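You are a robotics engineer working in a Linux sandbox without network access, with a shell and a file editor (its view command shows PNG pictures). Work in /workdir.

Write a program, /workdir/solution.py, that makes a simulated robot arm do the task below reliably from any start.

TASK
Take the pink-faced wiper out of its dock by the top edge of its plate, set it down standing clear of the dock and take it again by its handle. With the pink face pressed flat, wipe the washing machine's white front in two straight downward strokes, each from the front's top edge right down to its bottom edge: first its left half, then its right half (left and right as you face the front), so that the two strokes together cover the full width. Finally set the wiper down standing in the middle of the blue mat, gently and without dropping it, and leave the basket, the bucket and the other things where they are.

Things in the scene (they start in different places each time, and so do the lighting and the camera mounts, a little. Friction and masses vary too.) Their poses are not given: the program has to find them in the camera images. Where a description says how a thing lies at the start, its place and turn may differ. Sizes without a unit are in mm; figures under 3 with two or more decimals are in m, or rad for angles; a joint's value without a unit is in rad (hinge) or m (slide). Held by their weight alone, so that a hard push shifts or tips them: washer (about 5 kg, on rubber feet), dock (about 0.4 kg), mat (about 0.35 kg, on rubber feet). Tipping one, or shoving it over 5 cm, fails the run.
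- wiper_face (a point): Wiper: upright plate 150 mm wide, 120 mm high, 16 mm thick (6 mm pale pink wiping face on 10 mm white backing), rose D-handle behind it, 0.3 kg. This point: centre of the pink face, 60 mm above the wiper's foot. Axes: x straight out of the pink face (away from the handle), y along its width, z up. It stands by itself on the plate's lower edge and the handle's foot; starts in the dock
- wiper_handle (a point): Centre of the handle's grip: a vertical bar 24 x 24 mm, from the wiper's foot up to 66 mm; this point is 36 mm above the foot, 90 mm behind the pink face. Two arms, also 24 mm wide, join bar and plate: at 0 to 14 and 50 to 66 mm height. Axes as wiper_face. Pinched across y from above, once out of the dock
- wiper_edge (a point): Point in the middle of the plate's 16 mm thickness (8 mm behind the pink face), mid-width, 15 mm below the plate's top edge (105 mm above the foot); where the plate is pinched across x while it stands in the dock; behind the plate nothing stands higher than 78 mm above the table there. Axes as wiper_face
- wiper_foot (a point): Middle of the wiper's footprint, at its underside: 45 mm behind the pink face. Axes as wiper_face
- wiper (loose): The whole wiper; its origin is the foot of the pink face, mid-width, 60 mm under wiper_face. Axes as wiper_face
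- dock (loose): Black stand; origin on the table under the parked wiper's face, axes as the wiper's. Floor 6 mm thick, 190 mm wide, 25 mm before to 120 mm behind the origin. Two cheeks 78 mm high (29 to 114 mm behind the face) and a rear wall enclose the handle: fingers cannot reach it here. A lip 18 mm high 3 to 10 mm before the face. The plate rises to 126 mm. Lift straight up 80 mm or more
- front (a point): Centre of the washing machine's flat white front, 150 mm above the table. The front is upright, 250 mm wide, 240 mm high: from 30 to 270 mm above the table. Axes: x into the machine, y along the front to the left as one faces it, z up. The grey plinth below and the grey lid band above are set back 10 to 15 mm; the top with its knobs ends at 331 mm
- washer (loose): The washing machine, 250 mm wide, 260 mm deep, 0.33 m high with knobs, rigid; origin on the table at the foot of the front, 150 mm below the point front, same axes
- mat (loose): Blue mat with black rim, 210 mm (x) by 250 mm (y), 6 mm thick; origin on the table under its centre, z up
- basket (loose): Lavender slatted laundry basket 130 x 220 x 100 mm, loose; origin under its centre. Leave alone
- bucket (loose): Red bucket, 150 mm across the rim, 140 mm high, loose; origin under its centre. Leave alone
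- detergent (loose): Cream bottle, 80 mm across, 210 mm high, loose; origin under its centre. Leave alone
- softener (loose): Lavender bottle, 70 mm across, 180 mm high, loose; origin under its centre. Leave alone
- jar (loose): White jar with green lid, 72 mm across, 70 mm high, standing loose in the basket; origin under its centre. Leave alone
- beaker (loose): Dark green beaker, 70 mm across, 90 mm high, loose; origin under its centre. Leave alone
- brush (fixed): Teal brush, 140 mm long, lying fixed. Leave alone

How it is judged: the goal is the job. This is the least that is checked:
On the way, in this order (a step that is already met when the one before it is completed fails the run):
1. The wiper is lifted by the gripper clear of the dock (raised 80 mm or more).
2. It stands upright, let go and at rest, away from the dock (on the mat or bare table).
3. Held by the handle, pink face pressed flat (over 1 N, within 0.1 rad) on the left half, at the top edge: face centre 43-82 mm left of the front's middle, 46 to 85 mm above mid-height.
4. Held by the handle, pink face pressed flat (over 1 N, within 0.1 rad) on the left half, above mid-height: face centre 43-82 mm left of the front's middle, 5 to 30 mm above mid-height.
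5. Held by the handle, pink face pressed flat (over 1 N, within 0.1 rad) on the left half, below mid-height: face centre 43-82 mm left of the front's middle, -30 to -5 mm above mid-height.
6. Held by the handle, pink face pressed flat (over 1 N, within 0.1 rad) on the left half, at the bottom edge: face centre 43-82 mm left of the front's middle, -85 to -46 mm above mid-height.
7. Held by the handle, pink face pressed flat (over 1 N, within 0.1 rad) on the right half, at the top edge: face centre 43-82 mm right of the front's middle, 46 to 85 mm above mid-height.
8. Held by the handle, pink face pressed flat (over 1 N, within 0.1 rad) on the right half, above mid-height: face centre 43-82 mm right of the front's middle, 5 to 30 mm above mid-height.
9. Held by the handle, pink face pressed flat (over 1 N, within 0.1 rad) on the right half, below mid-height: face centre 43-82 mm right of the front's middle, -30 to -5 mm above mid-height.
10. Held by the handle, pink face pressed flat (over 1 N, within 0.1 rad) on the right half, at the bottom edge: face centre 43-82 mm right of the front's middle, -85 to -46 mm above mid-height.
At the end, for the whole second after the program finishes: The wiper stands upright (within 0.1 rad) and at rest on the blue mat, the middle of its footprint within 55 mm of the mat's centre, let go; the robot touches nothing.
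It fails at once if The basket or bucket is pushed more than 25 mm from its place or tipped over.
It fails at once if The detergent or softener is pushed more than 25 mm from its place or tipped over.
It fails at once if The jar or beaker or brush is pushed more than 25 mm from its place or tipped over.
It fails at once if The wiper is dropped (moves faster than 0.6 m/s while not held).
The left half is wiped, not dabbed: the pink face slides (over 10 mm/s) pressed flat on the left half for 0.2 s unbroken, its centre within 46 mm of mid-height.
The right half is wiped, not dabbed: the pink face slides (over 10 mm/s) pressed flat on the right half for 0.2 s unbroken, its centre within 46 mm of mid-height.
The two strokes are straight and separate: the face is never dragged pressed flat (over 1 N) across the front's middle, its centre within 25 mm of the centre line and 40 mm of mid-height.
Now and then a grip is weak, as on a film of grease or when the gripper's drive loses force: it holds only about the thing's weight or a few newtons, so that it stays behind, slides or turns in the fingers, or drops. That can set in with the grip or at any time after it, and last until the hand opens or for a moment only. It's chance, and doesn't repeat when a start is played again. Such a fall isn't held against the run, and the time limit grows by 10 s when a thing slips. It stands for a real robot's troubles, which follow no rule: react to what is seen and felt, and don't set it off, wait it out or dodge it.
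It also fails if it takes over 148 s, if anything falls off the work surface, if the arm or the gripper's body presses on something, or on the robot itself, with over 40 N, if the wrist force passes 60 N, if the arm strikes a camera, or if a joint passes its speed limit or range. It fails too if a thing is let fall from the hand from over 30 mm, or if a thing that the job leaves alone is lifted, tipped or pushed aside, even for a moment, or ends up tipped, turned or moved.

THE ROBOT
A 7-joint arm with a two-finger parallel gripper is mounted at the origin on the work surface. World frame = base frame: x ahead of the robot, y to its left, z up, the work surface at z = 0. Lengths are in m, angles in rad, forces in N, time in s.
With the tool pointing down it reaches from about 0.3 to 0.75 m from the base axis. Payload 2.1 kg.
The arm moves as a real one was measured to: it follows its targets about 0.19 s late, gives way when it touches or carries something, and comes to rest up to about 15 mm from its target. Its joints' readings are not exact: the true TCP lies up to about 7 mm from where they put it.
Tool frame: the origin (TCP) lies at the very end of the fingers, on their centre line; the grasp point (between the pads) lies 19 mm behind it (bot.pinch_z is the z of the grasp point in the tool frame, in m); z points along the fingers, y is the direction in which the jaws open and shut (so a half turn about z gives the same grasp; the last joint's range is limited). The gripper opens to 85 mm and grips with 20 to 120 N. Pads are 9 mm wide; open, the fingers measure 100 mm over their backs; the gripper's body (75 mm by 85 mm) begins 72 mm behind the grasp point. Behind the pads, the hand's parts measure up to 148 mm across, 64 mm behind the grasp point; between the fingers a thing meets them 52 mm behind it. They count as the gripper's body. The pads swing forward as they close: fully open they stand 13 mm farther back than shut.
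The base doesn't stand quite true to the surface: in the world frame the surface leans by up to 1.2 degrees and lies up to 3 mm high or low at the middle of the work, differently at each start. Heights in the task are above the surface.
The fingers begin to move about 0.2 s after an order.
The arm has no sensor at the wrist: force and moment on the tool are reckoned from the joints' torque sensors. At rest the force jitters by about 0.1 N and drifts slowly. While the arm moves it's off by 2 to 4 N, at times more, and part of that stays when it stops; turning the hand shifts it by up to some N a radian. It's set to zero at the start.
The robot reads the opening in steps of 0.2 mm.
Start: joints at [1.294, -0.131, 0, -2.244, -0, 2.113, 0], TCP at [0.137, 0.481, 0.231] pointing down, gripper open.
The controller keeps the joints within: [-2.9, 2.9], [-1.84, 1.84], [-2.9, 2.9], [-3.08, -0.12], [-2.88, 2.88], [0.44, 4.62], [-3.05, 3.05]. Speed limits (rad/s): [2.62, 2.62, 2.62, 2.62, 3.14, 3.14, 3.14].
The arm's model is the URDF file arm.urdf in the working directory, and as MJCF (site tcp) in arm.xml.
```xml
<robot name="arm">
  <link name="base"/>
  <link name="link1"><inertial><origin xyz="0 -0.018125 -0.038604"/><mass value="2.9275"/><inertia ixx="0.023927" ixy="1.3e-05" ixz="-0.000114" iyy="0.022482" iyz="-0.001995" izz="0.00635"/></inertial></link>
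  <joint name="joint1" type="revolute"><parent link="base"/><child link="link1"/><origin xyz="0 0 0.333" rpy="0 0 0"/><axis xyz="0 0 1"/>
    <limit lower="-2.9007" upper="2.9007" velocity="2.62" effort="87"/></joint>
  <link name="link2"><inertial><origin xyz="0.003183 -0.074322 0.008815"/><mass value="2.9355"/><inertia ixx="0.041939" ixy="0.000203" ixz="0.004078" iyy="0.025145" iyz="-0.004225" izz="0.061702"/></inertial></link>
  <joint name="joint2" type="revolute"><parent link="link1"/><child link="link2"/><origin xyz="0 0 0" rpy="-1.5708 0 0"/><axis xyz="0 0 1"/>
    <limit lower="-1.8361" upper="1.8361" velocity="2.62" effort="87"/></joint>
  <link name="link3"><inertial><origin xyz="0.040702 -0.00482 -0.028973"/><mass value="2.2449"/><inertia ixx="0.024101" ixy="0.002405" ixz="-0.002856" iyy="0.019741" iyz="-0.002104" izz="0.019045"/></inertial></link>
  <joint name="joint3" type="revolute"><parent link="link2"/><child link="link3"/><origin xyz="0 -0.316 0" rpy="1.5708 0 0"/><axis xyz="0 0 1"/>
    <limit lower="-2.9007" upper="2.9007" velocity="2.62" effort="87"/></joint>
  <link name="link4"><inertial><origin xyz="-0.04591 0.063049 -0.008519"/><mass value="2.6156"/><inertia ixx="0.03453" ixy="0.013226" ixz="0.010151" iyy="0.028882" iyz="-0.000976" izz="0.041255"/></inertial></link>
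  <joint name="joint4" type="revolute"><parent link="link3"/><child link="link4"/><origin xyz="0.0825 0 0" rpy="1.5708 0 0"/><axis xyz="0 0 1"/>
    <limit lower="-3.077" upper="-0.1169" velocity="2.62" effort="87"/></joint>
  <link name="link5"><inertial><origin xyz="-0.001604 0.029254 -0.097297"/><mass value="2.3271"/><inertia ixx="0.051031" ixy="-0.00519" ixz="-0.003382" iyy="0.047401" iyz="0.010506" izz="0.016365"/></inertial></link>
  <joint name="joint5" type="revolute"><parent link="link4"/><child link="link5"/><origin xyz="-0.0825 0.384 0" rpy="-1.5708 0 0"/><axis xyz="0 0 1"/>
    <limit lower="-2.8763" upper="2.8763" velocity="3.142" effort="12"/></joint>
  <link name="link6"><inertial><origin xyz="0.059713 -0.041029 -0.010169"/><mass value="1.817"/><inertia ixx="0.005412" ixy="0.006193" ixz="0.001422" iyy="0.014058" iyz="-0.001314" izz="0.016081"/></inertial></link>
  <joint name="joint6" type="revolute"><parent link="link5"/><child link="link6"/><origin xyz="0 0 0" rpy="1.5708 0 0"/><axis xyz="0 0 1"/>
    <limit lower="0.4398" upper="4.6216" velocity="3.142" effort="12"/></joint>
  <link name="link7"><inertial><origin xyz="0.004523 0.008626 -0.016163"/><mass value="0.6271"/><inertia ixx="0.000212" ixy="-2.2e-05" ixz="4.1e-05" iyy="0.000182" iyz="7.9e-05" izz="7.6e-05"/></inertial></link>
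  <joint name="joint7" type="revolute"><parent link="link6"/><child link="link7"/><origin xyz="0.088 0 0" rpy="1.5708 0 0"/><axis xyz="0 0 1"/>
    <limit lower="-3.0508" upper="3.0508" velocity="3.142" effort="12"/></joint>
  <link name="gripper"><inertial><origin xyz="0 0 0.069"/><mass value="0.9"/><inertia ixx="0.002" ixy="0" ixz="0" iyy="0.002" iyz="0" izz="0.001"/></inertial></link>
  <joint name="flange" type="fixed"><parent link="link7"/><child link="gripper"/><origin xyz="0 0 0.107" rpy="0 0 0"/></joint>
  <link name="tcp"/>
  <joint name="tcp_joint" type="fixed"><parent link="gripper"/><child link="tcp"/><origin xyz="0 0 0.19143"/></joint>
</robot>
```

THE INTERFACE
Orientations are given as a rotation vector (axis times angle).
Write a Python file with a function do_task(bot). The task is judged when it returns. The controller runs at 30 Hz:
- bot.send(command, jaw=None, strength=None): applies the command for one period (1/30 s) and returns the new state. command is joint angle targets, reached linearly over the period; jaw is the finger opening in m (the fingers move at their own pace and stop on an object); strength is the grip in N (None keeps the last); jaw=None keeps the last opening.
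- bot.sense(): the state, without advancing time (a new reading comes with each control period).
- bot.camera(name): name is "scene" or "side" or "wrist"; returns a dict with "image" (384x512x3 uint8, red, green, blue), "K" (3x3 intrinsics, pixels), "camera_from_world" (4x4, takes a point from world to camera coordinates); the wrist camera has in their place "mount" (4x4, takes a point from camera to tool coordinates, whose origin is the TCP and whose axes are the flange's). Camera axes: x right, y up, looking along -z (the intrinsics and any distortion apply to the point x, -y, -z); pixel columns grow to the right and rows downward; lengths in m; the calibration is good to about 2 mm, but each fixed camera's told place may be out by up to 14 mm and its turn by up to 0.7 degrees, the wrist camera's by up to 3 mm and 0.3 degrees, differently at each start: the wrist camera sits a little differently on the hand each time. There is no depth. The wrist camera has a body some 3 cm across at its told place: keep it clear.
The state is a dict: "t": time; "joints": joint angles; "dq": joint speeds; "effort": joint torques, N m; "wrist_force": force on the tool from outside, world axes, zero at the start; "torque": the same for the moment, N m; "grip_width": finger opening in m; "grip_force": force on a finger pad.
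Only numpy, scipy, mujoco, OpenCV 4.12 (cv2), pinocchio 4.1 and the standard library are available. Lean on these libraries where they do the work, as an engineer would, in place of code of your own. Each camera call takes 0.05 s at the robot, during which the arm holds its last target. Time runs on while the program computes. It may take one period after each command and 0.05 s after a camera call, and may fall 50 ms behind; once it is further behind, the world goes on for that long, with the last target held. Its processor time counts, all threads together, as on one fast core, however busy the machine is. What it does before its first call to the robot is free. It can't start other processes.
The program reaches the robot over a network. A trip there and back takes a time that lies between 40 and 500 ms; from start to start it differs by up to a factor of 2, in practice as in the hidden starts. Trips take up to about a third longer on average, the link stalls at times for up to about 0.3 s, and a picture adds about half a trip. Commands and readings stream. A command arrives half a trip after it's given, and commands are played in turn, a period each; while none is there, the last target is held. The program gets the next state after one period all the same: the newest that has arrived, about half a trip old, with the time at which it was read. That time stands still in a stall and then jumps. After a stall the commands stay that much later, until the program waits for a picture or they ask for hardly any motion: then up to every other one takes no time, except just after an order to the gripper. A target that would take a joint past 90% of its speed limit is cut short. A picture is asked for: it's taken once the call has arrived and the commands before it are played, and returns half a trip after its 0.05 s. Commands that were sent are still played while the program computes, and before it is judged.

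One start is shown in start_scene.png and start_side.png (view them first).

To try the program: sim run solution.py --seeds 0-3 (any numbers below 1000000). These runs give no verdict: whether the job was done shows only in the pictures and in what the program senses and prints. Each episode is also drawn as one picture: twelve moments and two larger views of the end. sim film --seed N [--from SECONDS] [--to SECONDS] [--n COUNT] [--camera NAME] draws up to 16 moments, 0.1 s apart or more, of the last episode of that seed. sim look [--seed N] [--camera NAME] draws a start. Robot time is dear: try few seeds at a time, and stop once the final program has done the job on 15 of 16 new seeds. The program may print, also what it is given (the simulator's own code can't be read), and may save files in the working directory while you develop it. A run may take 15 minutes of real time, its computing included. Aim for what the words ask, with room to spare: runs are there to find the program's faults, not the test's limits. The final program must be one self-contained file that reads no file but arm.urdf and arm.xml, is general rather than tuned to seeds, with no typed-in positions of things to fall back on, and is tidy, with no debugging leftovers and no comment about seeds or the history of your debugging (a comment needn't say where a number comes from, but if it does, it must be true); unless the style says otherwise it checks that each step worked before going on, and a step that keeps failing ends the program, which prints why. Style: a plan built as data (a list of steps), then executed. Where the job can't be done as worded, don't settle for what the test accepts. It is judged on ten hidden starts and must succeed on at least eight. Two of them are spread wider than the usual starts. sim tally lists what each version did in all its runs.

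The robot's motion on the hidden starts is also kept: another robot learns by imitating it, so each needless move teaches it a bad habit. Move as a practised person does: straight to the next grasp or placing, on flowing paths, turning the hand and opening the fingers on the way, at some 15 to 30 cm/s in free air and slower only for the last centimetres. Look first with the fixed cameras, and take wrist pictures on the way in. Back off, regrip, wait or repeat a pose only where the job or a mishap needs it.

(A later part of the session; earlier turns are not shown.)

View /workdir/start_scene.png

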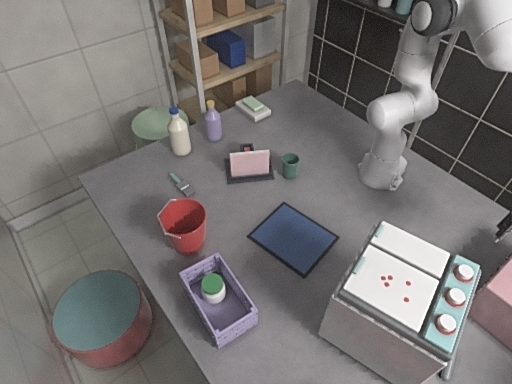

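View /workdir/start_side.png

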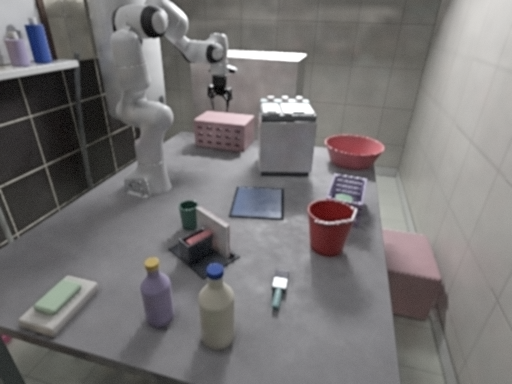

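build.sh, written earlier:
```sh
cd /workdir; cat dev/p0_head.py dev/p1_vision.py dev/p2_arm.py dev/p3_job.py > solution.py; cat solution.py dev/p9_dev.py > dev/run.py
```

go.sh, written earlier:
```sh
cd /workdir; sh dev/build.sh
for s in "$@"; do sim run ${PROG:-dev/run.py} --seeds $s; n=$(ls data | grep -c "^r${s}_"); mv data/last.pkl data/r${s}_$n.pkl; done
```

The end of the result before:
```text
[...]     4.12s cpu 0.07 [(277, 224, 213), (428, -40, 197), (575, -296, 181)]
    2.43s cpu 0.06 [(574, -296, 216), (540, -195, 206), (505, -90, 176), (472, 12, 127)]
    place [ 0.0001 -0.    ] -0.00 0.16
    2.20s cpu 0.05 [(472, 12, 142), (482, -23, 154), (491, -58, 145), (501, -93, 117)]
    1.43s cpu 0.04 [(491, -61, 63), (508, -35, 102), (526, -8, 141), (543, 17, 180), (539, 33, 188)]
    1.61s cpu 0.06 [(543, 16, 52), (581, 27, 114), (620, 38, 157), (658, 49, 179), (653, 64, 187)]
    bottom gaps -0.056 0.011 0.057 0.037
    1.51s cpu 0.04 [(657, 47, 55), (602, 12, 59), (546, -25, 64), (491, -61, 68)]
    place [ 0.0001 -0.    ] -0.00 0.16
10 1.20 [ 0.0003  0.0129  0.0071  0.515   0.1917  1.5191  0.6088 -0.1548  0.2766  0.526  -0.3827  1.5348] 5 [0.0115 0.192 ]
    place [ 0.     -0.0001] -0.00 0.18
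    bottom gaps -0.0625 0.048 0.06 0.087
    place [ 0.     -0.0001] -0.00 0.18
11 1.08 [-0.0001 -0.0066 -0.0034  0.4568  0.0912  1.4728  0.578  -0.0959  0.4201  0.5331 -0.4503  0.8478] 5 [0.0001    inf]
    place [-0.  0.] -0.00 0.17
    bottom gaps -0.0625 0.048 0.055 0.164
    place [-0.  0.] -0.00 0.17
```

```bash
cd /workdir; sh dev/go.sh 9 1 5; python3 dev/show.py r9_1
```

View /workdir/pics/z.png

```text
seed 9: ran (37.22 s, 0.37 s of it while the program computed)
  peaks (forces smoothed over 0.04 s; joint_speed as a share of its limit): {'wrist_N': 11.23, 'joint_speed': 0.41}
  printed:
    0.0 washer [0.5709 0.1461 1.8406] mat [ 0.4806 -0.024   0.2531] dock [ 0.5723 -0.2882  1.6115] clutter 5
    6.4   wiper q=0.92 [ 0.0001  0.0003 -0.0008  0.0023  0.0037 -0.0007]
    11.5   in hand q=0.86 [-0.001  -0.0012  0.0021  0.0048 -0.0059  0.0051]
    13.0   down [ 0.0015 -0.0002 -0.0013  0.0016 -0.0026  0.    ] [-2.0712  1.3518  5.557 ]
    16.4   wiper q=0.90 [ 0.002  -0.0003  0.0003  0.0025  0.0047 -0.0086]
    20.5   in hand q=0.62 [ 0.0016 -0.0011 -0.0005 -0.0008  0.041  -0.0075]
    26.3   in hand q=0.80 [-0.0006 -0.0001  0.0018 -0.0012 -0.0323 -0.0015]
    26.3   stroke x -2.7..-3.2 y 62.7..63.7 z 220.2..74.4 F 5.5..10.6
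    31.9   in hand q=0.87 [ 0.0002  0.0001 -0.0008 -0.0022 -0.0028 -0.0002]
    31.9   stroke x -1.0..-1.7 y -55.3..-53.9 z 219.1..80.2 F 5.6..10.3
    33.4   down [-0.0021  0.0008 -0.0007 -0.0024 -0.      0.0015] [-1.6392 -2.5179  5.4113]
    35.7   wiper q=0.91 [0.0007 0.0007 0.0003 0.0085 0.0004 0.001 ]
    35.7 final [-0.0009  0.0032  0.0044] tilt 0.006
    Done: both halves are wiped and the wiper stands on the mat.
seed 9 drawn, picture: /workdir/pics/film_20_9.png
1 run
seed 1: ran (36.67 s, 0.25 s of it while the program computed)
  peaks (forces smoothed over 0.04 s; joint_speed as a share of its limit): {'wrist_N': 9.5, 'joint_speed': 0.51}
  printed:
    0.0 washer [0.6252 0.2253 1.9274] mat [ 0.5901 -0.1159  2.8264] dock [ 0.4282 -0.2955  1.1005] clutter 5
    5.9   wiper q=0.82 [ 0.0014  0.0027 -0.0001  0.0226 -0.0115  0.0057]
    10.7   in hand q=0.88 [-0.0003  0.0023  0.0019 -0.0044 -0.0041  0.0045]
    12.2   down [ 0.0011  0.0005 -0.0007  0.0006 -0.0031  0.001 ] [-0.4555 -0.3216  4.7672]
    15.5   wiper q=0.96 [-0.0027  0.0008 -0.0002  0.0012  0.0024 -0.0079]
    19.9   in hand q=0.89 [ 0.0015  0.0019  0.0022 -0.0075  0.0032  0.0128]
    25.5   in hand q=0.92 [ 0.0002  0.     -0.0006  0.0034  0.0009  0.0022]
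    25.5   stroke x 0.1..-0.1 y 62.3..63.7 z 220.7..77.0 F 5.1..9.2
    31.5   in hand q=0.93 [-0.0001  0.0001 -0.0003  0.0016 -0.0037 -0.0006]
    31.5   stroke x -0.5..-0.9 y -61.9..-60.6 z 220.8..77.4 F 5.1..10.4
    33.0   down [ 0.0007  0.0009 -0.0007 -0.001  -0.0017  0.001 ] [-1.4794  0.6654  4.1679]
    35.2   wiper q=0.93 [ 0.0012  0.0004  0.0002  0.0102 -0.0054 -0.0002]
    35.2 final [ 0.0058 -0.0114  0.005 ] tilt 0.012
    Done: both halves are wiped and the wiper stands on the mat.
seed 1 drawn, picture: /workdir/pics/film_21_1.png
1 run
seed 5: ran (40.37 s, 0.35 s of it while the program computed)
  peaks (forces smoothed over 0.04 s; joint_speed as a share of its limit): {'wrist_N': 10.92, 'joint_speed': 0.38}
  printed:
    0.0 washer [0.4761 0.2732 1.5962] mat [0.4841 0.0442 0.3997] dock [ 0.5658 -0.4108  0.762 ] clutter 5
    7.0   wiper q=0.93 [ 0.0005  0.     -0.0006  0.0009 -0.0034 -0.0023]
    13.0   in hand q=0.82 [ 0.0013 -0.0004  0.0017 -0.0008 -0.0074 -0.0002]
    14.9   down [ 0.0015 -0.0008 -0.0009  0.0006 -0.0025 -0.0002] [-1.2865  0.5834  5.4692]
    18.5   wiper q=0.85 [ 0.0054  0.0016  0.0011  0.0041 -0.0019 -0.0017]
    22.9   in hand q=0.76 [ 0.0014 -0.0005 -0.0024  0.0076  0.0296  0.0008]
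    28.9   in hand q=0.79 [-0.001   0.0001  0.0029 -0.0079 -0.0252 -0.0031]
    28.9   stroke x -3.3..-3.2 y 60.5..63.9 z 218.5..74.3 F 5.3..11.8
    34.6   in hand q=0.85 [-0.      0.     -0.     -0.0023  0.001  -0.0008]
    34.6   stroke x -1.4..-1.2 y -65.1..-60.7 z 221.3..76.6 F 5.2..8.7
    36.2   down [ 0.0013  0.0008 -0.0004  0.0017 -0.0012  0.0019] [-2.8249 -1.047   5.5559]
    38.8   wiper q=0.86 [ 0.0018  0.0001  0.0002  0.0031 -0.002   0.0023]
    38.8 final [0.0032 0.0005 0.0048] tilt 0.006
    Done: both halves are wiped and the wiper stands on the mat.
seed 5 drawn, picture: /workdir/pics/film_22_5.png
1 run
```

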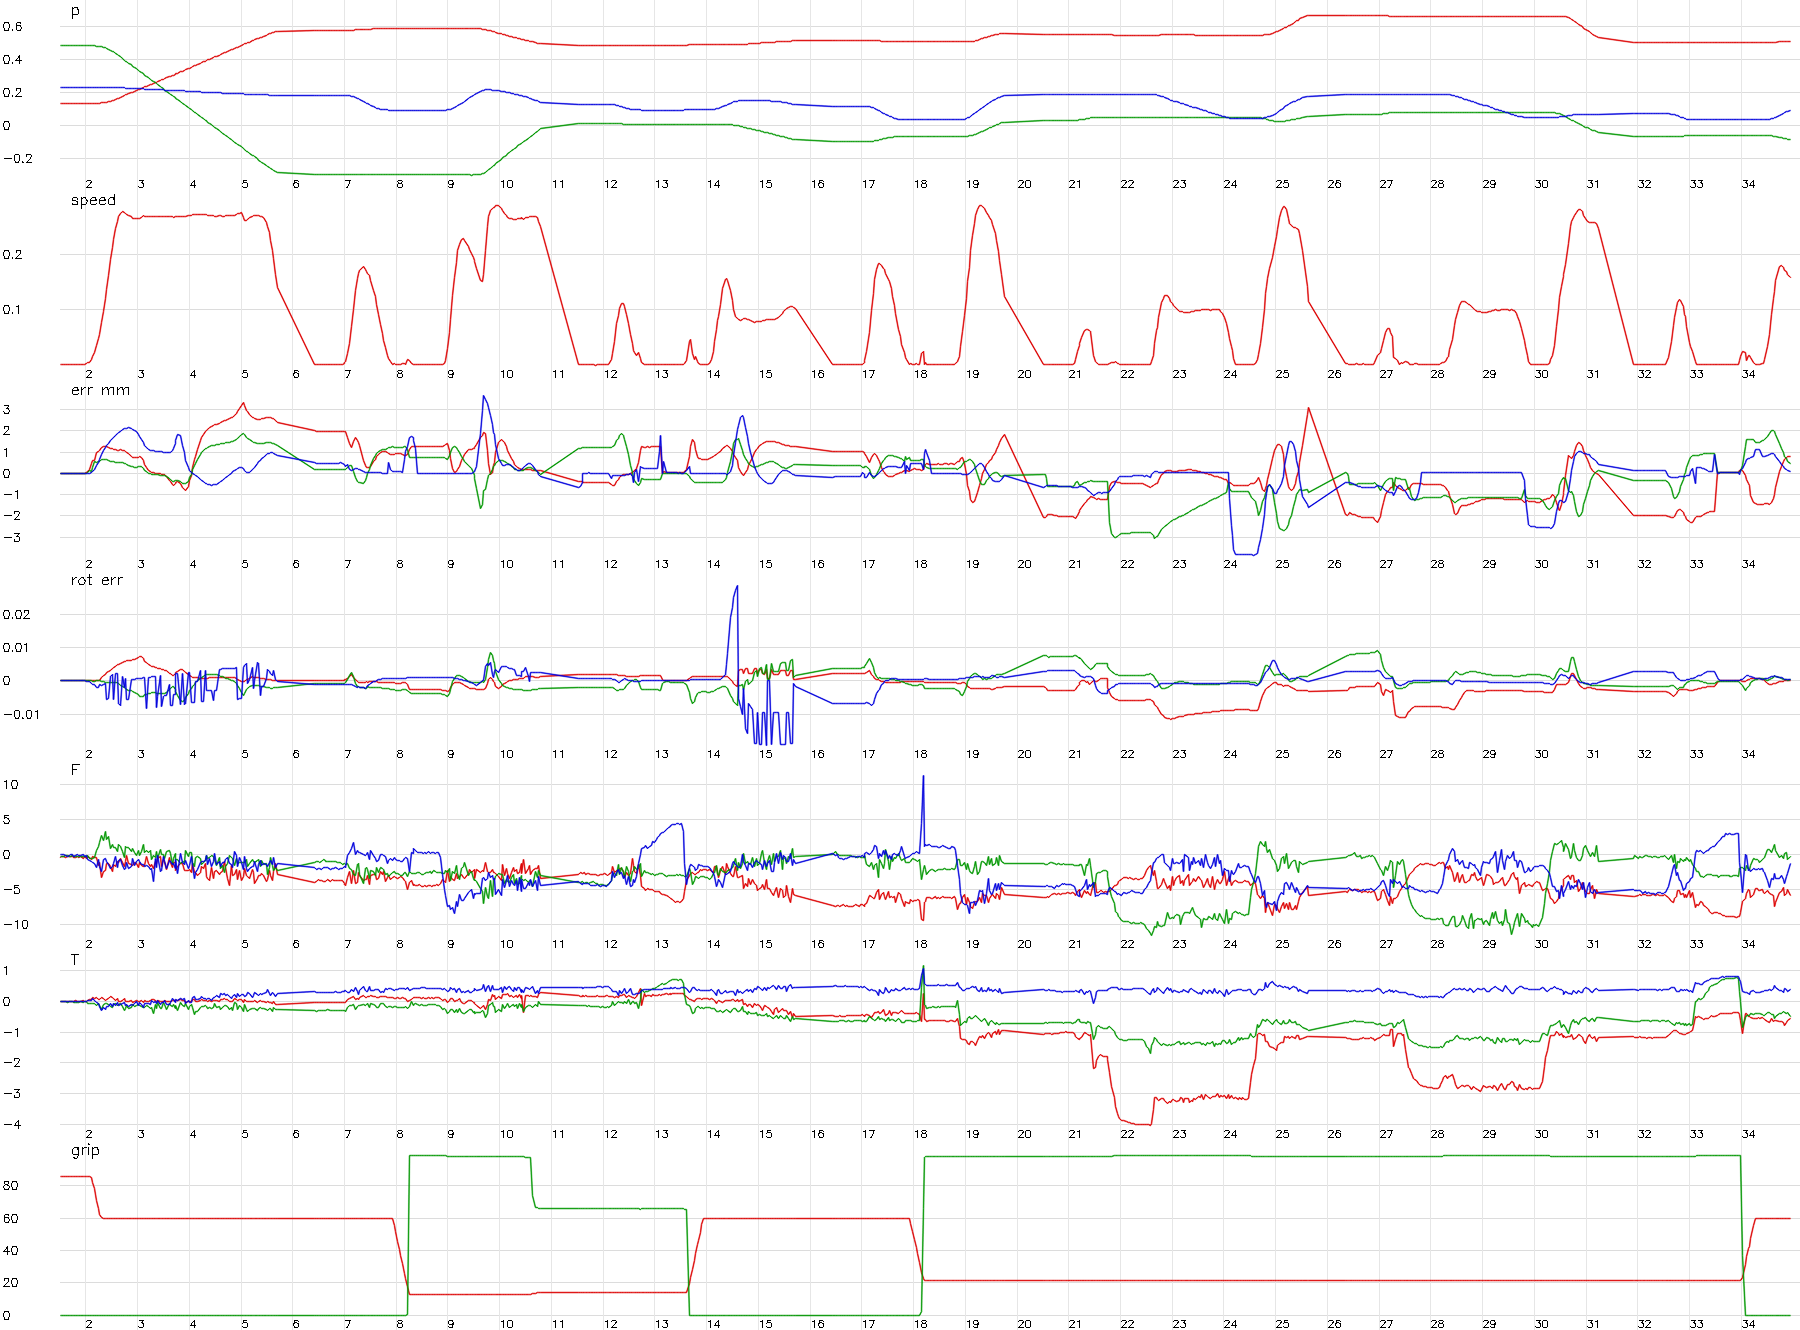

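```bash
cd /workdir; cat > dev/t7.py <<'E'
from lib import *
ims=[]
for n in ('r9_1','r5_0'):
    L=load(n)
    for name,i,r in L['notes']:
        if name=='wiper_in_hand' and i in (5,6):
            v=view(L['pics'][i]); hand={hand_outline(.022):v.tool}
            ims.append(draw(v,seen_from(v.pose,{**hand,WIPER:v.tool@r[1]}),2,(0,0,512,290),24))
grid(ims,2)
E
python3 dev/t7.py
```

View /workdir/pics/z.png

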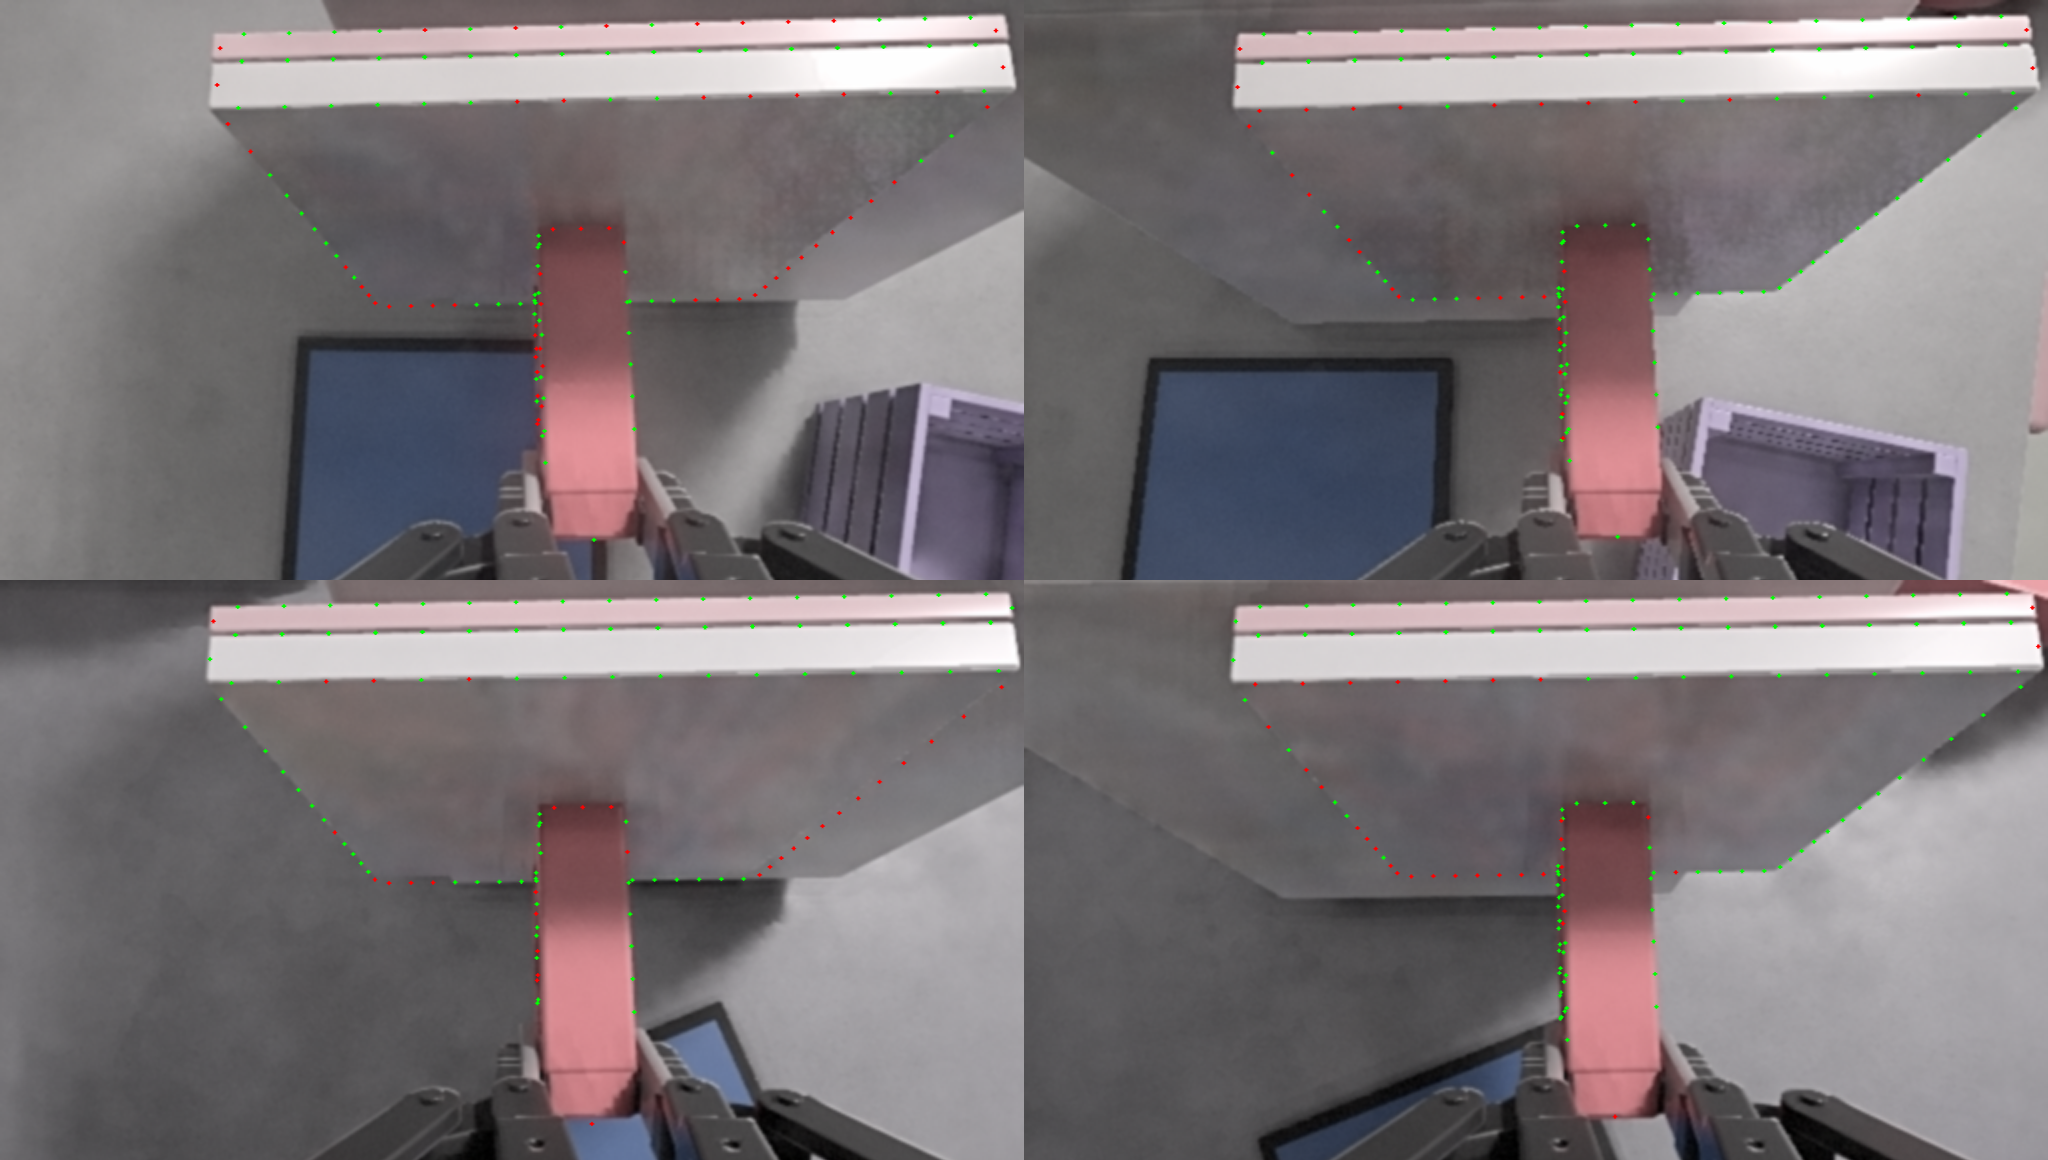

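```bash
cd /workdir && cat dev/p0_head.py dev/p1_vision.py
```

```bash
cd /workdir && cat dev/p2_arm.py
```

```bash
cd /workdir && head -c 29000 dev/p3_job.py
```

```bash
cd /workdir && tail -c +29001 dev/p3_job.py; cat dev/p9_dev.py dev/go.sh dev/build.sh dev/t7.py dev/lib.py; sim tally
```

```text
"""Undock a wiper, regrasp it by its handle, wipe a washer's front, stand it on the mat.

Things are box models, found by colour and refined on their edges. The arm is driven
through a model of its joint impedance, which cancels lag and friction and sets contact
forces. The job is the list PLAN at the end of the file, run by do_task.

Poses are 4x4 matrices; lengths are in m, angles in rad.
"""
import itertools
from collections import Counter, deque, namedtuple

import cv2
import mujoco
import numpy as np
import pinocchio
from scipy.ndimage import maximum_filter1d
from scipy.spatial.transform import Rotation

cv2.setNumThreads(1)
X, Y, Z = np.eye(3)


# ---------------------------------------------------------------- geometry

def pose(position=(0, 0, 0), rotvec=(0, 0, 0)):
    T = np.eye(4)
    T[:3, :3] = pinocchio.exp3(np.array(rotvec, float))
    T[:3, 3] = position
    return T


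def inverse(T):
    out = np.eye(4)
    out[:3, :3] = T[:3, :3].T
    out[:3, 3] = -T[:3, 3] @ T[:3, :3]
    return out


def apply(T, points):
    return np.asarray(points) @ T[:3, :3].T + T[:3, 3]


def nudged(T, shift=(0, 0, 0), turn=(0, 0, 0)):
    """T shifted and turned about its own origin, in world axes."""
    out = pose(T[:3, 3] + shift, turn)
    out[:3, :3] = out[:3, :3] @ T[:3, :3]
    return out


def difference(A, B):
    """The shift and turn that take B to A, in world axes."""
    return np.concatenate([A[:3, 3] - B[:3, 3], pinocchio.log3(A[:3, :3] @ B[:3, :3].T)])


def heading(T):
    return np.arctan2(T[1, 0], T[0, 0])


def tilt(T):
    """Angle between T's z axis and the vertical, up or down."""
    return np.arccos(min(abs(T[2, 2]), 1))


def wrap(angle):
    return (angle + np.pi) % (2 * np.pi) - np.pi


def norm(v):
    return np.sqrt(np.einsum("...i,...i", v, v))


def spread(half, step):
    n = int(round(half / step))
    return np.arange(-n, n + 1) * step


# ---------------------------------------------------------------- models

TABLE, BLACK, GREY, WHITE, LID, PINK, ROSE, RED, BLUE, TEAL, GREEN, LILAC, CREAM, HAND = range(14)
# Paints of rank 0 and 1 look darker than any higher rank in every light.
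RANK = np.array([{BLACK: 0, GREY: 1, BLUE: 2}.get(paint, 3) for paint in range(HAND + 1)])
# Ranges of redness, blueness and brightness relative to the picture's median.
COLOURS = {LID: ((-.025, .04), (-.045, .025), (1.5, 9)),
           PINK: ((.04, .135), (-.018, .045), (.5, 9)),
           ROSE: ((.11, .42), (-.04, .07), (.3, 9)),
           RED: ((.18, 2), (-.15, .15), (0, 9)),
           BLUE: ((-.25, -.025), (.04, .3), (.25, 9)),
           TEAL: ((-.2, -.03), (-.03, .03), (.95, 9)),
           GREEN: ((-.7, -.06), (-.09, -.005), (.15, 1.05)),
           LILAC: ((.012, .2), (.055, .3), (.3, 9)),
           CREAM: ((-.005, .09), (-.16, -.03), (.9, 9))}


def thinned(samples, count):
    """Up to count (x, y, z, paint) samples of each paint that can be told by its colour."""
    samples = np.random.default_rng(0).permutation(samples)
    return np.vstack([samples[samples[:, 3] == paint][:count] for paint in COLOURS])


class Body:
    """Painted boxes (paint, x0, x1, y0, y1, z0, z1 in mm), sampled on edges, faces and around."""

    def __init__(self, boxes, step=12):
        boxes = np.array(boxes, float)
        self.paint = boxes[:, 0].astype(int)
        self.lo, self.hi = boxes[:, 1::2] / 1000, boxes[:, 2::2] / 1000
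        edges, skin, halo = [], [], []
        for paint, lo, hi in zip(self.paint, self.lo, self.hi):
            counts = np.maximum(1, np.round(1000 * (hi - lo) / step))
            ticks = [a + (np.arange(n) + 0.5) / n * (b - a) for a, b, n in zip(lo, hi, counts)]
            ends, beyond = list(zip(lo, hi)), list(zip(lo - 0.012, hi + 0.012))
            for k, axis in enumerate(np.eye(3)):
                def grid(on_axis, off_axis):
                    return itertools.product(*off_axis[:k], on_axis[k], *off_axis[k + 1:])
                edges += [(*p, *axis) for p in grid(ticks, ends)]
                skin += [(*p, paint) for p in grid(ends, ticks)]
                halo += [(*p, paint) for p in grid(ticks, beyond)]
        self.edge, self.tangent = np.hsplit(np.array(edges), 2)
        self.skin, self.halo = thinned(skin, 130), thinned(halo, 60)
        self.corners = np.array([p for lo, hi in zip(self.lo, self.hi)
                                 for p in itertools.product(*zip(lo, hi))])

    def distance(self, points):
        """Distance from points in the body's frame to the body (0 inside)."""
        p = points[:, None]
        return norm(np.maximum(np.maximum(self.lo - p, p - self.hi), 0)).min(1)


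class Vessel(Body):
    """An upright round thing; its painted part is seen as a slimmer square column."""

    def __init__(self, paint, width, height, painted):
        r = 0.36 * width
        super().__init__([(paint, -r, r, -r, r, 0, painted)], step=width / 6)
        self.radius, self.height = width / 2000, height / 1000

    def distance(self, points):
        return np.hypot(np.maximum(norm(points[:, :2]) - self.radius, 0),
                        np.maximum(points[:, 2] - self.height, 0))


WIPER = Body([(PINK, -6, 0, -75, 75, 0, 120), (WHITE, -16, -6, -75, 75, 0, 120),
              (ROSE, -102, -78, -12, 12, 0, 66), (ROSE, -78, -16, -12, 12, 0, 14),
              (ROSE, -78, -16, -12, 12, 50, 66)], step=9)
DOCK = Body([(BLACK, -120, 25, -95, 95, 0, 6), (BLACK, 3, 10, -85, 85, 6, 18),
             (BLACK, -114, -29, 18, 26, 6, 78), (BLACK, -114, -29, -26, -18, 6, 78),
             (BLACK, -120, -112, -26, 26, 6, 78)], step=16)
WASHER = Body([(WHITE, 0, 260, -125, 125, 30, 270), (GREY, 10, 250, -114, 114, 0, 30),
               (GREY, 15, 258, -122, 122, 270, 298), (LID, 16, 188, 37, 114, 298, 308),
               (LID, 16, 188, -114, 26, 298, 308), (TEAL, 197, 253, -120, 120, 298, 312)],
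              step=18)
WASHER_BULK = Body([(WHITE, 0, 260, -125, 125, 0, 270), (WHITE, 12, 260, -125, 125, 270, 315),
                    (WHITE, 200, 260, -125, 125, 315, 331)], step=300)
MAT = Body([(BLACK, -105, 105, -125, 125, 0, 5.8), (BLUE, -95, 95, -115, 115, 1, 6)], step=18)
BASKET = Body([(LILAC, -65, 65, -110, 110, 0, 100)], step=25)
CLUTTER = [BASKET, Vessel(RED, 150, 145, 140), Vessel(GREEN, 70, 90, 90),
           Vessel(LILAC, 70, 180, 135), Vessel(CREAM, 80, 210, 160)]
SHOULDER = Vessel(WHITE, 260, 420, 420)

DOCK_SEAT = pose([0, 0, 0.006])
MAT_TOP = 0.006
FOOT = np.array([-0.045, 0, 0])
FACE = np.array([0, 0, 0.060])
HANDLE_MIDDLE = np.array([-0.070, 0, 0.040])
WIPER_MIDDLE = np.array([-0.025, 0, 0.052])
PINCH = 0.0187


def resting(down, middle=WIPER_MIDDLE):
    """The wiper on the plane z = 0, with one of its own directions down and a point over 0."""
    T = pose(rotvec=Rotation.align_vectors([-Z], [down])[0].as_rotvec())
    return nudged(T, -np.append(apply(T, middle)[:2], apply(T, WIPER.corners)[:, 2].min()))


# The wiper's stable poses: standing, face down, on either side and on its back.
RESTS = [resting(-Z, FOOT), resting(X), resting([-63, 86, 0]), resting([-63, -86, 0]),
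         resting([-54, 0, 86])]
STANDING = RESTS[0]
LEANS = [resting([np.sin(a), 0, -np.cos(a)]) for a in (0.4, 0.8, 1.2)]


def hand_outline(opening):
    """What the fingers and knuckles hide, in the tool frame."""
    w = 500 * opening
    side = [(-8, 8, w - 2, w + 16, -60, 2 - w / 4), (-17, 17, w - 2, w + 45, -110, -50 - w / 4)]
    return Body([(HAND, x0, x1, *sorted((s * y0, s * y1)), z0, z1)
                 for x0, x1, y0, y1, z0, z1 in side for s in (-1, 1)]
                + [(HAND, -10, 30, -45, 45, -110, -90)], step=100)


# ---------------------------------------------------------------- vision

class Failure(Exception):
    """A step did not work."""


# The wrist camera's usual departure from its told mount, fitted to wrist pictures.
WRIST_CORRECTION = pose([-0.0008, -0.0005, -0.0005], [0, -0.003, 0.0125])


def between(value, lo, hi, soft):
    return np.clip(np.minimum(value - lo, hi - value) / soft + 0.5, 0, 1)


class View:
    """One picture. Its camera frame has x right, y down and z ahead."""

    def __init__(self, shot, tool=None):
        flip = np.diag([1.0, -1, -1, 1])
        if tool is None:
            self.pose = inverse(np.asarray(shot["camera_from_world"])) @ flip
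        else:
            self.pose = tool @ shot["mount"] @ flip @ WRIST_CORRECTION
        self.tool = tool
        self.focal, self.centre = np.diag(shot["K"])[:2], np.asarray(shot["K"])[:2, 2]
        self.rgb = cv2.GaussianBlur(shot["image"].astype(np.float32), (0, 0), 0.7)
        self.size = np.array(self.rgb.shape[1::-1])
        R, G, B = cv2.split(self.rgb + 4)
        self.red, self.blue = (R - G) / (R + G), (B - G) / (B + G)
        grey = (R + G + B) / 3
        self.light = grey / np.median(grey[40:300:4, 100:400:4])
        self.tones = cv2.merge([grey, 1.2 * (R - G), 1.2 * (B - G)])
        self.maps = {}

    def likeness(self, paint):
        """How much each pixel looks like a paint, from 0 to 1."""
        if paint not in self.maps:
            red, blue, light = COLOURS[paint]
            self.maps[paint] = (between(self.red, *red, .02) * between(self.blue, *blue, .02)
                                * between(self.light, *light, .2))
        return self.maps[paint]

    def project(self, points):
        return points[..., :2] / np.maximum(points[..., 2:], 1e-3) * self.focal + self.centre

    def rays(self, pixels):
        return np.column_stack([(pixels - self.centre) / self.focal, np.ones(len(pixels))])

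    def contains(self, pixels, margin):
        return ((pixels > margin) & (pixels < self.size - 1 - margin)).all(-1)


def sample(image, pixels):
    """Bilinear lookup at a 2-D array of pixels; zero outside the image."""
    return cv2.remap(image, pixels.astype(np.float32), None, cv2.INTER_LINEAR)


def cast(rays, placed):
    """Depth, paint and face number of what rays first meet among bodies in the camera frame."""
    n = len(rays)
    depth, paint, face = np.full(n, 9.0), np.full(n, TABLE), np.zeros(n, int)
    for body, T in placed.items():
        origin = -T[:3, 3] @ T[:3, :3]
        slope = 1 / (T[:3, :3].T @ rays.T + 1e-12)[:, None]
        a, b = (body.lo - origin).T[..., None] * slope, (body.hi - origin).T[..., None] * slope
        enters = np.minimum(a, b)
        near = enters.max(0)
        near[(near >= np.maximum(a, b).min(0)) | (near < 0)] = 9
        hit = np.flatnonzero(near.min(0) < depth)
        if len(hit):
            box = near[:, hit].argmin(0)
            depth[hit], paint[hit] = near[box, hit], body.paint[box]
            face[hit] = enters[:, box, hit].argmax(0)
    return depth, paint, face


def seen_from(camera, things):
    world = inverse(camera)
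    return {body: world @ T for body, T in things.items()}


def colour_search(cameras, body, starts, half, others, steps=2):
    """For each start pose, the score (up to 1) and pose of its best level shift, best first.

    A pose scores where the body covers its own paints and leaves none of them around it.
    cameras are (view, camera pose) pairs; others are posed bodies that may hide it."""
    ticks = spread(half, half / steps)
    shifts = np.array([(x, y, 0) for x in ticks for y in ticks])
    samples = np.vstack([body.skin, body.halo])
    on_body, paints = np.arange(len(samples)) < len(body.skin), samples[:, 3].astype(int)
    results = []
    for start in starts:
        total, weight = np.zeros(len(shifts)), 0.0
        for view, camera in cameras:
            placed = seen_from(camera, {**others, body: start})
            local = apply(placed[body], samples[:, :3])
            pixels = view.project(local)
            depth, met, _ = cast(view.rays(pixels), placed)
            seen = np.where(on_body, depth > local[:, 2] - 0.0007, ~np.isin(met, body.paint))
            seen &= view.contains(pixels, 2) & (local[:, 2] > 0.03)
            moved = (shifts @ camera[:3, :3])[:, None]
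            for paint in set(paints[seen & on_body].tolist()):
                mine = seen & (paints == paint)
                inside = on_body[mine]
                n = np.count_nonzero(inside)
                value = sample(view.likeness(paint), view.project(moved + local[mine]))
                total += n ** 0.5 * (value @ np.where(inside, 1 / n, -1 / max(len(inside) - n, 1)))
                weight += n ** 0.5
        total /= max(weight, 6)
        k = np.argmax(total - 0.2 * norm(shifts))
        results.append((total[k], nudged(start, shifts[k])))
    return sorted(results, key=lambda result: -result[0])


def patches(view, camera, paint, height, others):
    """Middles of the largest patches of a paint around the arm, taken to lie at a height."""
    mask = cv2.morphologyEx((view.likeness(paint) > 0.5).astype(np.uint8), cv2.MORPH_OPEN,
                            np.ones((3, 3), np.uint8))
    _, _, stats, middles = cv2.connectedComponentsWithStats(mask)
    area, rays = stats[1:, cv2.CC_STAT_AREA], view.rays(middles[1:])
    depth = (height - camera[2, 3]) / (rays @ camera[2, :3])
    points = apply(camera, rays * depth[:, None])
    near = (area >= 25) & (depth > 0) & (norm(points[:, :2]) < 0.98) & (points[:, 0] > 0.15)
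    near &= cast(rays, seen_from(camera, others))[0] > depth - 0.04
    near &= area > 0.06 * area[near].max(initial=0)
    return list(points[near][np.argsort(-area[near])][:4])


def around_patches(cameras, paint, anchor, period, others):
    """Level poses, at all headings, that put the anchor point on a patch of the paint."""
    spots = []
    for view, camera in cameras:
        spots = spots or patches(view, camera, paint, anchor[2], others)
    return [pose(spot, a * Z) @ pose(-np.array(anchor))
            for spot in spots for a in np.arange(0, period - 0.01, np.pi / 9)]


class Edges:
    """A body's visible edge samples in a view, and the image's edge strength across each."""

    def __init__(self, view, body, placed, reach):
        T = placed[body]
        local = apply(T, body.edge)
        pixels = view.project(local)
        seen = view.contains(pixels, min(reach, 4) + 2) & (local[:, 2] > 0.03)
        seen[seen] = cast(view.rays(pixels[seen]), placed)[0] > local[seen, 2] - 0.0007
        points, pixels = body.edge[seen], pixels[seen]
        along = view.project(apply(T, points + 0.001 * body.tangent[seen])) - pixels
        side_on = norm(along) > 0.0003 * view.focal[0] / local[seen, 2]
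        along /= norm(along)[:, None] + 1e-9
        across = along[:, ::-1] * [1, -1]
        _, paint, face = (a.reshape(2, -1) for a in cast(
            view.rays(np.vstack([pixels - across, pixels + across])), placed))
        rank = RANK[paint]
        crease = (rank[0] > 2) & (face[0] != face[1])
        real = ((paint[0] != paint[1]) | crease) & (paint != HAND).all(0) & side_on
        self.view, self.body, self.reach = view, body, reach
        self.points, self.pixels, self.across = points[real], pixels[real], across[real]
        offsets = spread(reach + 1, 0.5)
        self.offsets = offsets[1:-1]
< truncated lines 351-361 >
...r across their edges the samples move if the body is at T."""
        return ((self.view.project(apply(T, self.points)) - self.pixels) * self.across).sum(1)

    def votes(self, moves, slack):
        """Support from the image, within slack pixels, for each row of moves."""
        width = len(self.offsets)
        support = maximum_filter1d(self.strength / (self.strength + 12), 1 + 2 * int(2 * slack))
        support[:, [0, -1]] = 0
        k = np.clip((2 * moves + (width // 2 + 0.5)).astype(int), 0, width - 1)
        return support.take(k + width * np.arange(len(support))).sum(1)

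    def nearest(self):
        """Offset of the image edge paired with each sample, and whether there is one."""
        left, mid, right = self.strength[:, :-2], self.strength[:, 1:-1], self.strength[:, 2:]
        offsets = self.offsets[1:-1]
        peaks = ((mid >= left) & (mid > right) & (mid > 2.5)) * np.sqrt(mid)
        peaks = peaks * np.exp(-0.5 * (offsets / self.reach) ** 2)
        at = np.arange(len(peaks)), peaks.argmax(1)
        fine = 0.25 * (right - left)[at] / np.maximum((2 * mid - left - right)[at], 1e-6)
        return np.where(peaks[at] > 0, offsets[at[1]] + fine, 0), peaks[at] > 0


def edge_vote(view, camera, parts, T, moves, others):
    """The pose near T that the edges like best, searched from a grid of twists in T's axes."""
    def placed(twist):
        moved = T @ pose(twist[:3], twist[3:])
        return seen_from(camera, {**others, **{body: moved @ P for body, P in parts.items()}})

    scale = view.focal[0] / max(norm((inverse(camera) @ T)[:3, 3]), 0.12)
    extent = np.abs(moves).max(0)
    step = np.where(moves > 1e-9, moves, extent).min(0)
    reach = min(48, np.ceil(scale * (norm(extent[:3]) + 0.1 * norm(extent[3:]))) + 1)
    probes = [placed(1e-4 * e) for e in np.eye(6)]
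    edges = [Edges(view, body, placed(np.zeros(6)), reach) for body in parts]
    slopes = [np.array([e.moved(p[e.body]) / 1e-4 for p in probes]) for e in edges]
    for level in range(3):
        if level:
            step = step / 2
            finer = twists(*[(s, s) if s else 0 for s in step])
            moves = (moves[:12, None] + finer).reshape(-1, 6)
        slack = 0.4 * scale * step[:3].max()
        total = 1 + sum(e.votes(moves @ slope, slack) for e, slope in zip(edges, slopes))
        moves = moves[np.argsort(total * (0.03 * norm(moves / (extent + 1e-9)) ** 2 - 1))]
    return T @ pose(moves[0, :3], moves[0, 3:])


def twists(*axes):
    """All twists on a grid; each of the six axes is (half range, step) or 0."""
    return np.array(list(itertools.product(*[spread(*a) if a else [0.0] for a in axes])))


def edge_fit(sight, targets, mean, information, reaches, hint=None, trust=0.4):
    """Robust Gauss-Newton fit of parameters to the edges of the target bodies.

    sight(x) lists (view, {body: pose in the camera frame}); mean and information are the
    prior; hint, listed likewise, tells where to look for the edges at first; trust is the
    weight of one edge sample, per pixel squared.
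    Returns x, its information and, per body, the share of its edges that agree."""
    x, active = mean.copy(), range(len(mean))
    for reach in reaches:
        edges = [(i, Edges(view, body, placed, reach))
                 for i, (view, placed) in enumerate(hint or sight(x))
                 for body in targets if body in placed]
        offset, found = (np.concatenate(a) for a in zip(*[e.nearest() for _, e in edges]))

        def misses(x):
            seen = sight(x)
            return np.concatenate([e.moved(seen[i][1][e.body]) for i, e in edges]) - offset

        miss = misses(x)
        J = np.zeros((len(miss), len(x)))
        for k in active:
            J[:, k] = (misses(x + 1e-5 * np.eye(len(x))[k]) - miss) / 1e-5
        active = np.flatnonzero(J.any(0))
        step = np.zeros(len(x))
        for scale in (20 if hint else reach, reach, reach / 2, reach / 3):
            weight = trust * found / (1 + ((miss + J @ step) / max(scale, 0.8)) ** 2) ** 2
            total = information + J.T @ (weight[:, None] * J)
            step = np.linalg.solve(total, information @ (mean - x) - J.T @ (weight * miss))
        x, hint = x + step, None
    agree = found & (np.abs(miss + J @ step) < 0.9)
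    owner = np.array([e.body for _, e in edges for _ in e.points], object)
    return x, total, {body: agree[owner == body].sum() / max((owner == body).sum(), 20)
                      for body in targets}


def rigid_fit(view, camera, parts, T, sigma, reaches, others):
    """Edge fit of parts (bodies posed in T's frame); sigma is the prior in T's own axes.

    Returns the share of edges that agree and the pose."""
    def sight(x):
        moved = T @ pose(x[:3], x[3:])
        return [(view, seen_from(camera, {**others, **{b: moved @ P for b, P in parts.items()}}))]

    x, _, quality = edge_fit(sight, parts, np.zeros(6), np.diag(np.power(sigma, -2.0)), reaches)
    return np.mean(list(quality.values())), T @ pose(x[:3], x[3:])


LEVEL_MOVES = twists((0.035, 0.007), (0.035, 0.007), 0, 0, 0, (0.15, 0.05))
NEAR_MOVES = twists((0.024, 0.004), (0.024, 0.004), (0.024, 0.006), 0, 0, (0.04, 0.04))
TILT_MOVES = twists(*[(0.008, 0.008)] * 3, (0.2, 0.067), (0.2, 0.067), (0.067, 0.067))
SLIP_MOVES = twists((0.009, 0.003), (0.009, 0.003), (0.002, 0.002), 0, 0, (0.09, 0.03))

Match = namedtuple("Match", "merit quality poses")
NO_MATCH = Match(0, 0, None)


def merit(match):
    return match.merit


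def best_match(cameras, parts, starts, others, rivals=3, half=0.03, moves=LEVEL_MOVES):
    """Colour search from the starts; the edges decide among the best distinct results.

    parts are bodies posed in a level frame; the first leads the colour search. The match
    holds the share of edges that agree and that frame's pose as each camera has it."""
    body, seat = next(iter(parts.items()))
    kept = []
    for score, T in colour_search(cameras, body, [T @ seat for T in starts], half, others):
        gaps = [difference(T, other) for _, other in kept]
        if all(norm(gap[:3]) > 3 * half or norm(gap[3:]) > 20 * half for gap in gaps):
            kept.append((score, T))
        if len(kept) == rivals:
            break
    matches = [NO_MATCH]
    middle = body.skin[:, :3].mean(0)
    for _, T in [result for result in kept if result[0] > 0.6 * kept[0][0]]:
        turned = [nudged(T @ pose(middle), turn=a * Z) @ pose(-middle)
                  for a in spread(4 * half, 4 * half)]
        score, T = colour_search(cameras, body, turned, half / 2, others)[0]
        T, fits = T @ inverse(seat), []
        for view, camera in cameras:
            T = edge_vote(view, camera, parts, T, moves, others)
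            fits.append(rigid_fit(view, camera, parts, T, np.repeat([0.01, 0.02], 3), (3, 2),
                                  others))
        quality = np.mean([quality for quality, _ in fits])
        matches.append(Match(quality + 0.5 * score, quality, [T for _, T in fits]))
    return max(matches, key=merit)


def refine_wiper(view, camera, wiper, moves, others):
    """Edge agreement and pose of a wiper that is close to where it is thought to be."""
    level = pose(apply(wiper, WIPER_MIDDLE))
    parts = {WIPER: inverse(level) @ wiper}
    T = edge_vote(view, camera, parts, level, moves, others)
    quality, T = rigid_fit(view, camera, parts, T, np.repeat([0.01, 0.02], 3), (4, 3, 2), others)
    return quality, T @ parts[WIPER]


def search_wiper(cameras, others):
    """Edge agreement and pose of a wiper that may stand, lean or lie anywhere."""
    matches = []
    for rest in RESTS + LEANS:
        starts = [T for paint, point in ((ROSE, HANDLE_MIDDLE), (PINK, FACE))
                  for T in around_patches(cameras, paint, apply(rest, point), 2 * np.pi, others)]
        match = best_match(cameras, {WIPER: rest}, starts, others)
        if match.poses:
            matches.append(match._replace(poses=match.poses[0] @ rest))
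    results = [(match.quality, match.poses) for match in sorted(matches, key=merit)[-3:]]
    for _ in range(2):
        if results and max(quality for quality, _ in results) < 0.8:
            results += [refine_wiper(*cameras[0], T, TILT_MOVES, others) for _, T in results[-3:]]
    return max(results, key=lambda result: result[0], default=(0, None))


def wiper_in_hand(view, in_hand, hand):
    """Edge agreement and tool-frame pose of the held wiper, which may have slid or turned."""
    pads = view.tool @ pose(-PINCH * Z, np.pi / 2 * X)  # x and y lie in the pads' plane
    camera, others = inverse(pads) @ view.pose, seen_from(pads, hand)
    parts = {WIPER: inverse(pads) @ view.tool @ in_hand}
    T = edge_vote(view, camera, parts, np.eye(4), SLIP_MOVES, others)
    quality, T = rigid_fit(view, camera, parts, T, [0.005, 0.005, 0.003, 0.01, 0.01, 0.05],
                           (4, 3, 2), others)
    if quality < 0.62:
        starts = [pose(rotvec=a * Z) for a in spread(2.2, 0.1)]
        for half in (0.012, 0.03):
            match = best_match([(view, camera)], parts, starts, others, 6, half, SLIP_MOVES)
            if match.quality > quality:
                quality, T = match.quality, match.poses[0]
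    return quality, inverse(view.tool) @ pads @ T @ parts[WIPER]


class World:
    """The table's lean, the things on it and the cameras' errors, filtered over pictures.

    world[body] is a pose as the arm's readings put it at the latest wrist picture."""

    SLOT = {WASHER: 3, MAT: 6, DOCK: 9, "scene": 12, "side": 18, "wrist": 24}
    FIXED_ERROR = np.repeat([0.009, 0.007], 3)
    WRIST_ERROR = np.repeat([0.003, 0.005], 3)

    def __init__(self, views):
        self.x = np.zeros(30)
        self.frame = np.eye(4)
        cameras = [(view, view.pose) for view in views.values()]
        hints = [{} for _ in views]
        for name, body, parts, paint, anchor, period in (
                ("washer", WASHER, {}, TEAL, [0.225, 0, 0.312], 2 * np.pi),
                ("mat", MAT, {}, BLUE, [0, 0, MAT_TOP], np.pi),
                ("docked wiper", DOCK, {WIPER: DOCK_SEAT}, PINK, [0, 0, 0.070], 2 * np.pi)):
            parts = {**parts, body: np.eye(4)}
            starts = around_patches(cameras, paint, anchor, period, hints[0])
            match = best_match(cameras, parts, starts, hints[0])
            if match.quality < 0.3:
                raise Failure(f"the {name} is not in sight")
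            self.x[self.SLOT[body]:][:3] = *match.poses[0][:2, 3], heading(match.poses[0])
            for hint, T in zip(hints, match.poses):
                hint.update({part: T @ P for part, P in parts.items()})
        sigma = np.r_[0.002, 0.012, 0.012, np.tile([0.03, 0.03, 0.15], 3),
                      self.FIXED_ERROR, self.FIXED_ERROR, self.WRIST_ERROR]
        self.information = np.diag(sigma ** -2.0)
        self.update(views, hints, {}, docked=True, trust=0.12)
        self.scene = views["scene"]
        self.clutter = seen_from(self.camera("scene", self.scene, self.x),
                                 self.find_clutter(self.cameras(views)))

    def __getitem__(self, body):
        if body in self.clutter:
            return self.frame @ self.camera("scene", self.scene, self.x) @ self.clutter[body]
        return self.frame @ self.things(self.x)[body]

    def bodies(self):
        return {body: self[body] for body in (WASHER, MAT, DOCK, *self.clutter)}

    def table(self):
        return self.frame @ self.surface(self.x)

    def cameras(self, views):
        return [(view, self.frame @ self.camera(name, view, self.x))
                for name, view in views.items()]

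    def find_clutter(self, cameras):
        found, surface = {}, self.surface(self.x)
        for body in CLUTTER:
            period = np.pi if body is BASKET else 0.1
            starts = around_patches(cameras, body.paint[0], body.hi[0] * Z / 2, period, {})
            starts = [surface @ T for T in starts]
            for score, T in colour_search(cameras, body, starts, 0.03, {})[:1]:
                if score > 0.1:
                    found[body] = colour_search(cameras, body, [T], 0.015, {}, 3)[0][1]
        if BASKET in found:
            found[BASKET] = edge_vote(*cameras[0], {BASKET: np.eye(4)}, found[BASKET],
                                      LEVEL_MOVES * [0.6, 0.6, 0, 0, 0, 1.3], {})
        return found

    @staticmethod
    def surface(x):
        return pose([0.5, 0, x[0]], [x[1], x[2], 0]) @ pose([-0.5, 0, 0])

    def camera(self, name, view, x):
        error = x[self.SLOT[name]:][:6]
        return nudged(view.pose, error[:3], error[3:])

    def things(self, x):
        surface = self.surface(x)
        slots = {body: x[self.SLOT[body]:] for body in (WASHER, MAT, DOCK)}
        return {body: surface @ pose([s[0], s[1], 0], s[2] * Z) for body, s in slots.items()}

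    def update(self, views, hints, hiding, docked, trust):
        """Fold in pictures, given where each one alone puts the bodies."""
        def sight(x):
            things = self.things(x)
            if docked:
                things[WIPER] = things[DOCK] @ DOCK_SEAT
            return [(view, {**seen_from(self.camera(name, view, x), things),
                            **seen_from(view.pose, hiding)}) for name, view in views.items()]

        targets = [WASHER, MAT, DOCK, WIPER] if docked else [WASHER, MAT]
        hint = [(view, seen_from(view.pose, h)) for view, h in zip(views.values(), hints)]
        self.x, self.information, _ = edge_fit(sight, targets, self.x, self.information,
                                               (2.5, 2.5), hint, trust)

    def look(self, view, hiding, docked=False):
        """Fold in a wrist picture. hiding: posed bodies that cover part of it."""
        slot = self.SLOT["wrist"]
        covariance = np.linalg.inv(self.information)
        covariance[slot:], covariance[:, slot:] = 0, 0
        covariance[slot:, slot:] = np.diag(self.WRIST_ERROR ** 2)
        self.information = np.linalg.inv(covariance)
        self.x[slot:] = 0
        things = self.things(self.x)
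        groups = {WASHER: {}, MAT: {}, **({DOCK: {WIPER: DOCK_SEAT}} if docked else {})}
        moves = NEAR_MOVES if docked else NEAR_MOVES / 2
        hint = {**things, **hiding}
        for body, parts in groups.items():
            parts = {**parts, body: np.eye(4)}
            T = edge_vote(view, view.pose, parts, things[body], moves, hint)
            T = rigid_fit(view, view.pose, parts, T, np.repeat([0.005, 0.015], 3), (3,), hint)[1]
            hint.update({part: T @ P for part, P in parts.items()})
        self.update({"wrist": view}, [hint], hiding, docked, trust=0.4)
        self.frame = view.pose @ inverse(self.camera("wrist", view, self.x))

    def doubt(self):
        """Allow for things having been bumped."""
        bump = np.zeros(len(self.x))
        bump[self.SLOT[WASHER]:][:6] = 0.003, 0.003, 0.01, 0.008, 0.008, 0.04
        self.information = np.linalg.inv(np.linalg.inv(self.information) + np.diag(bump ** 2))
```

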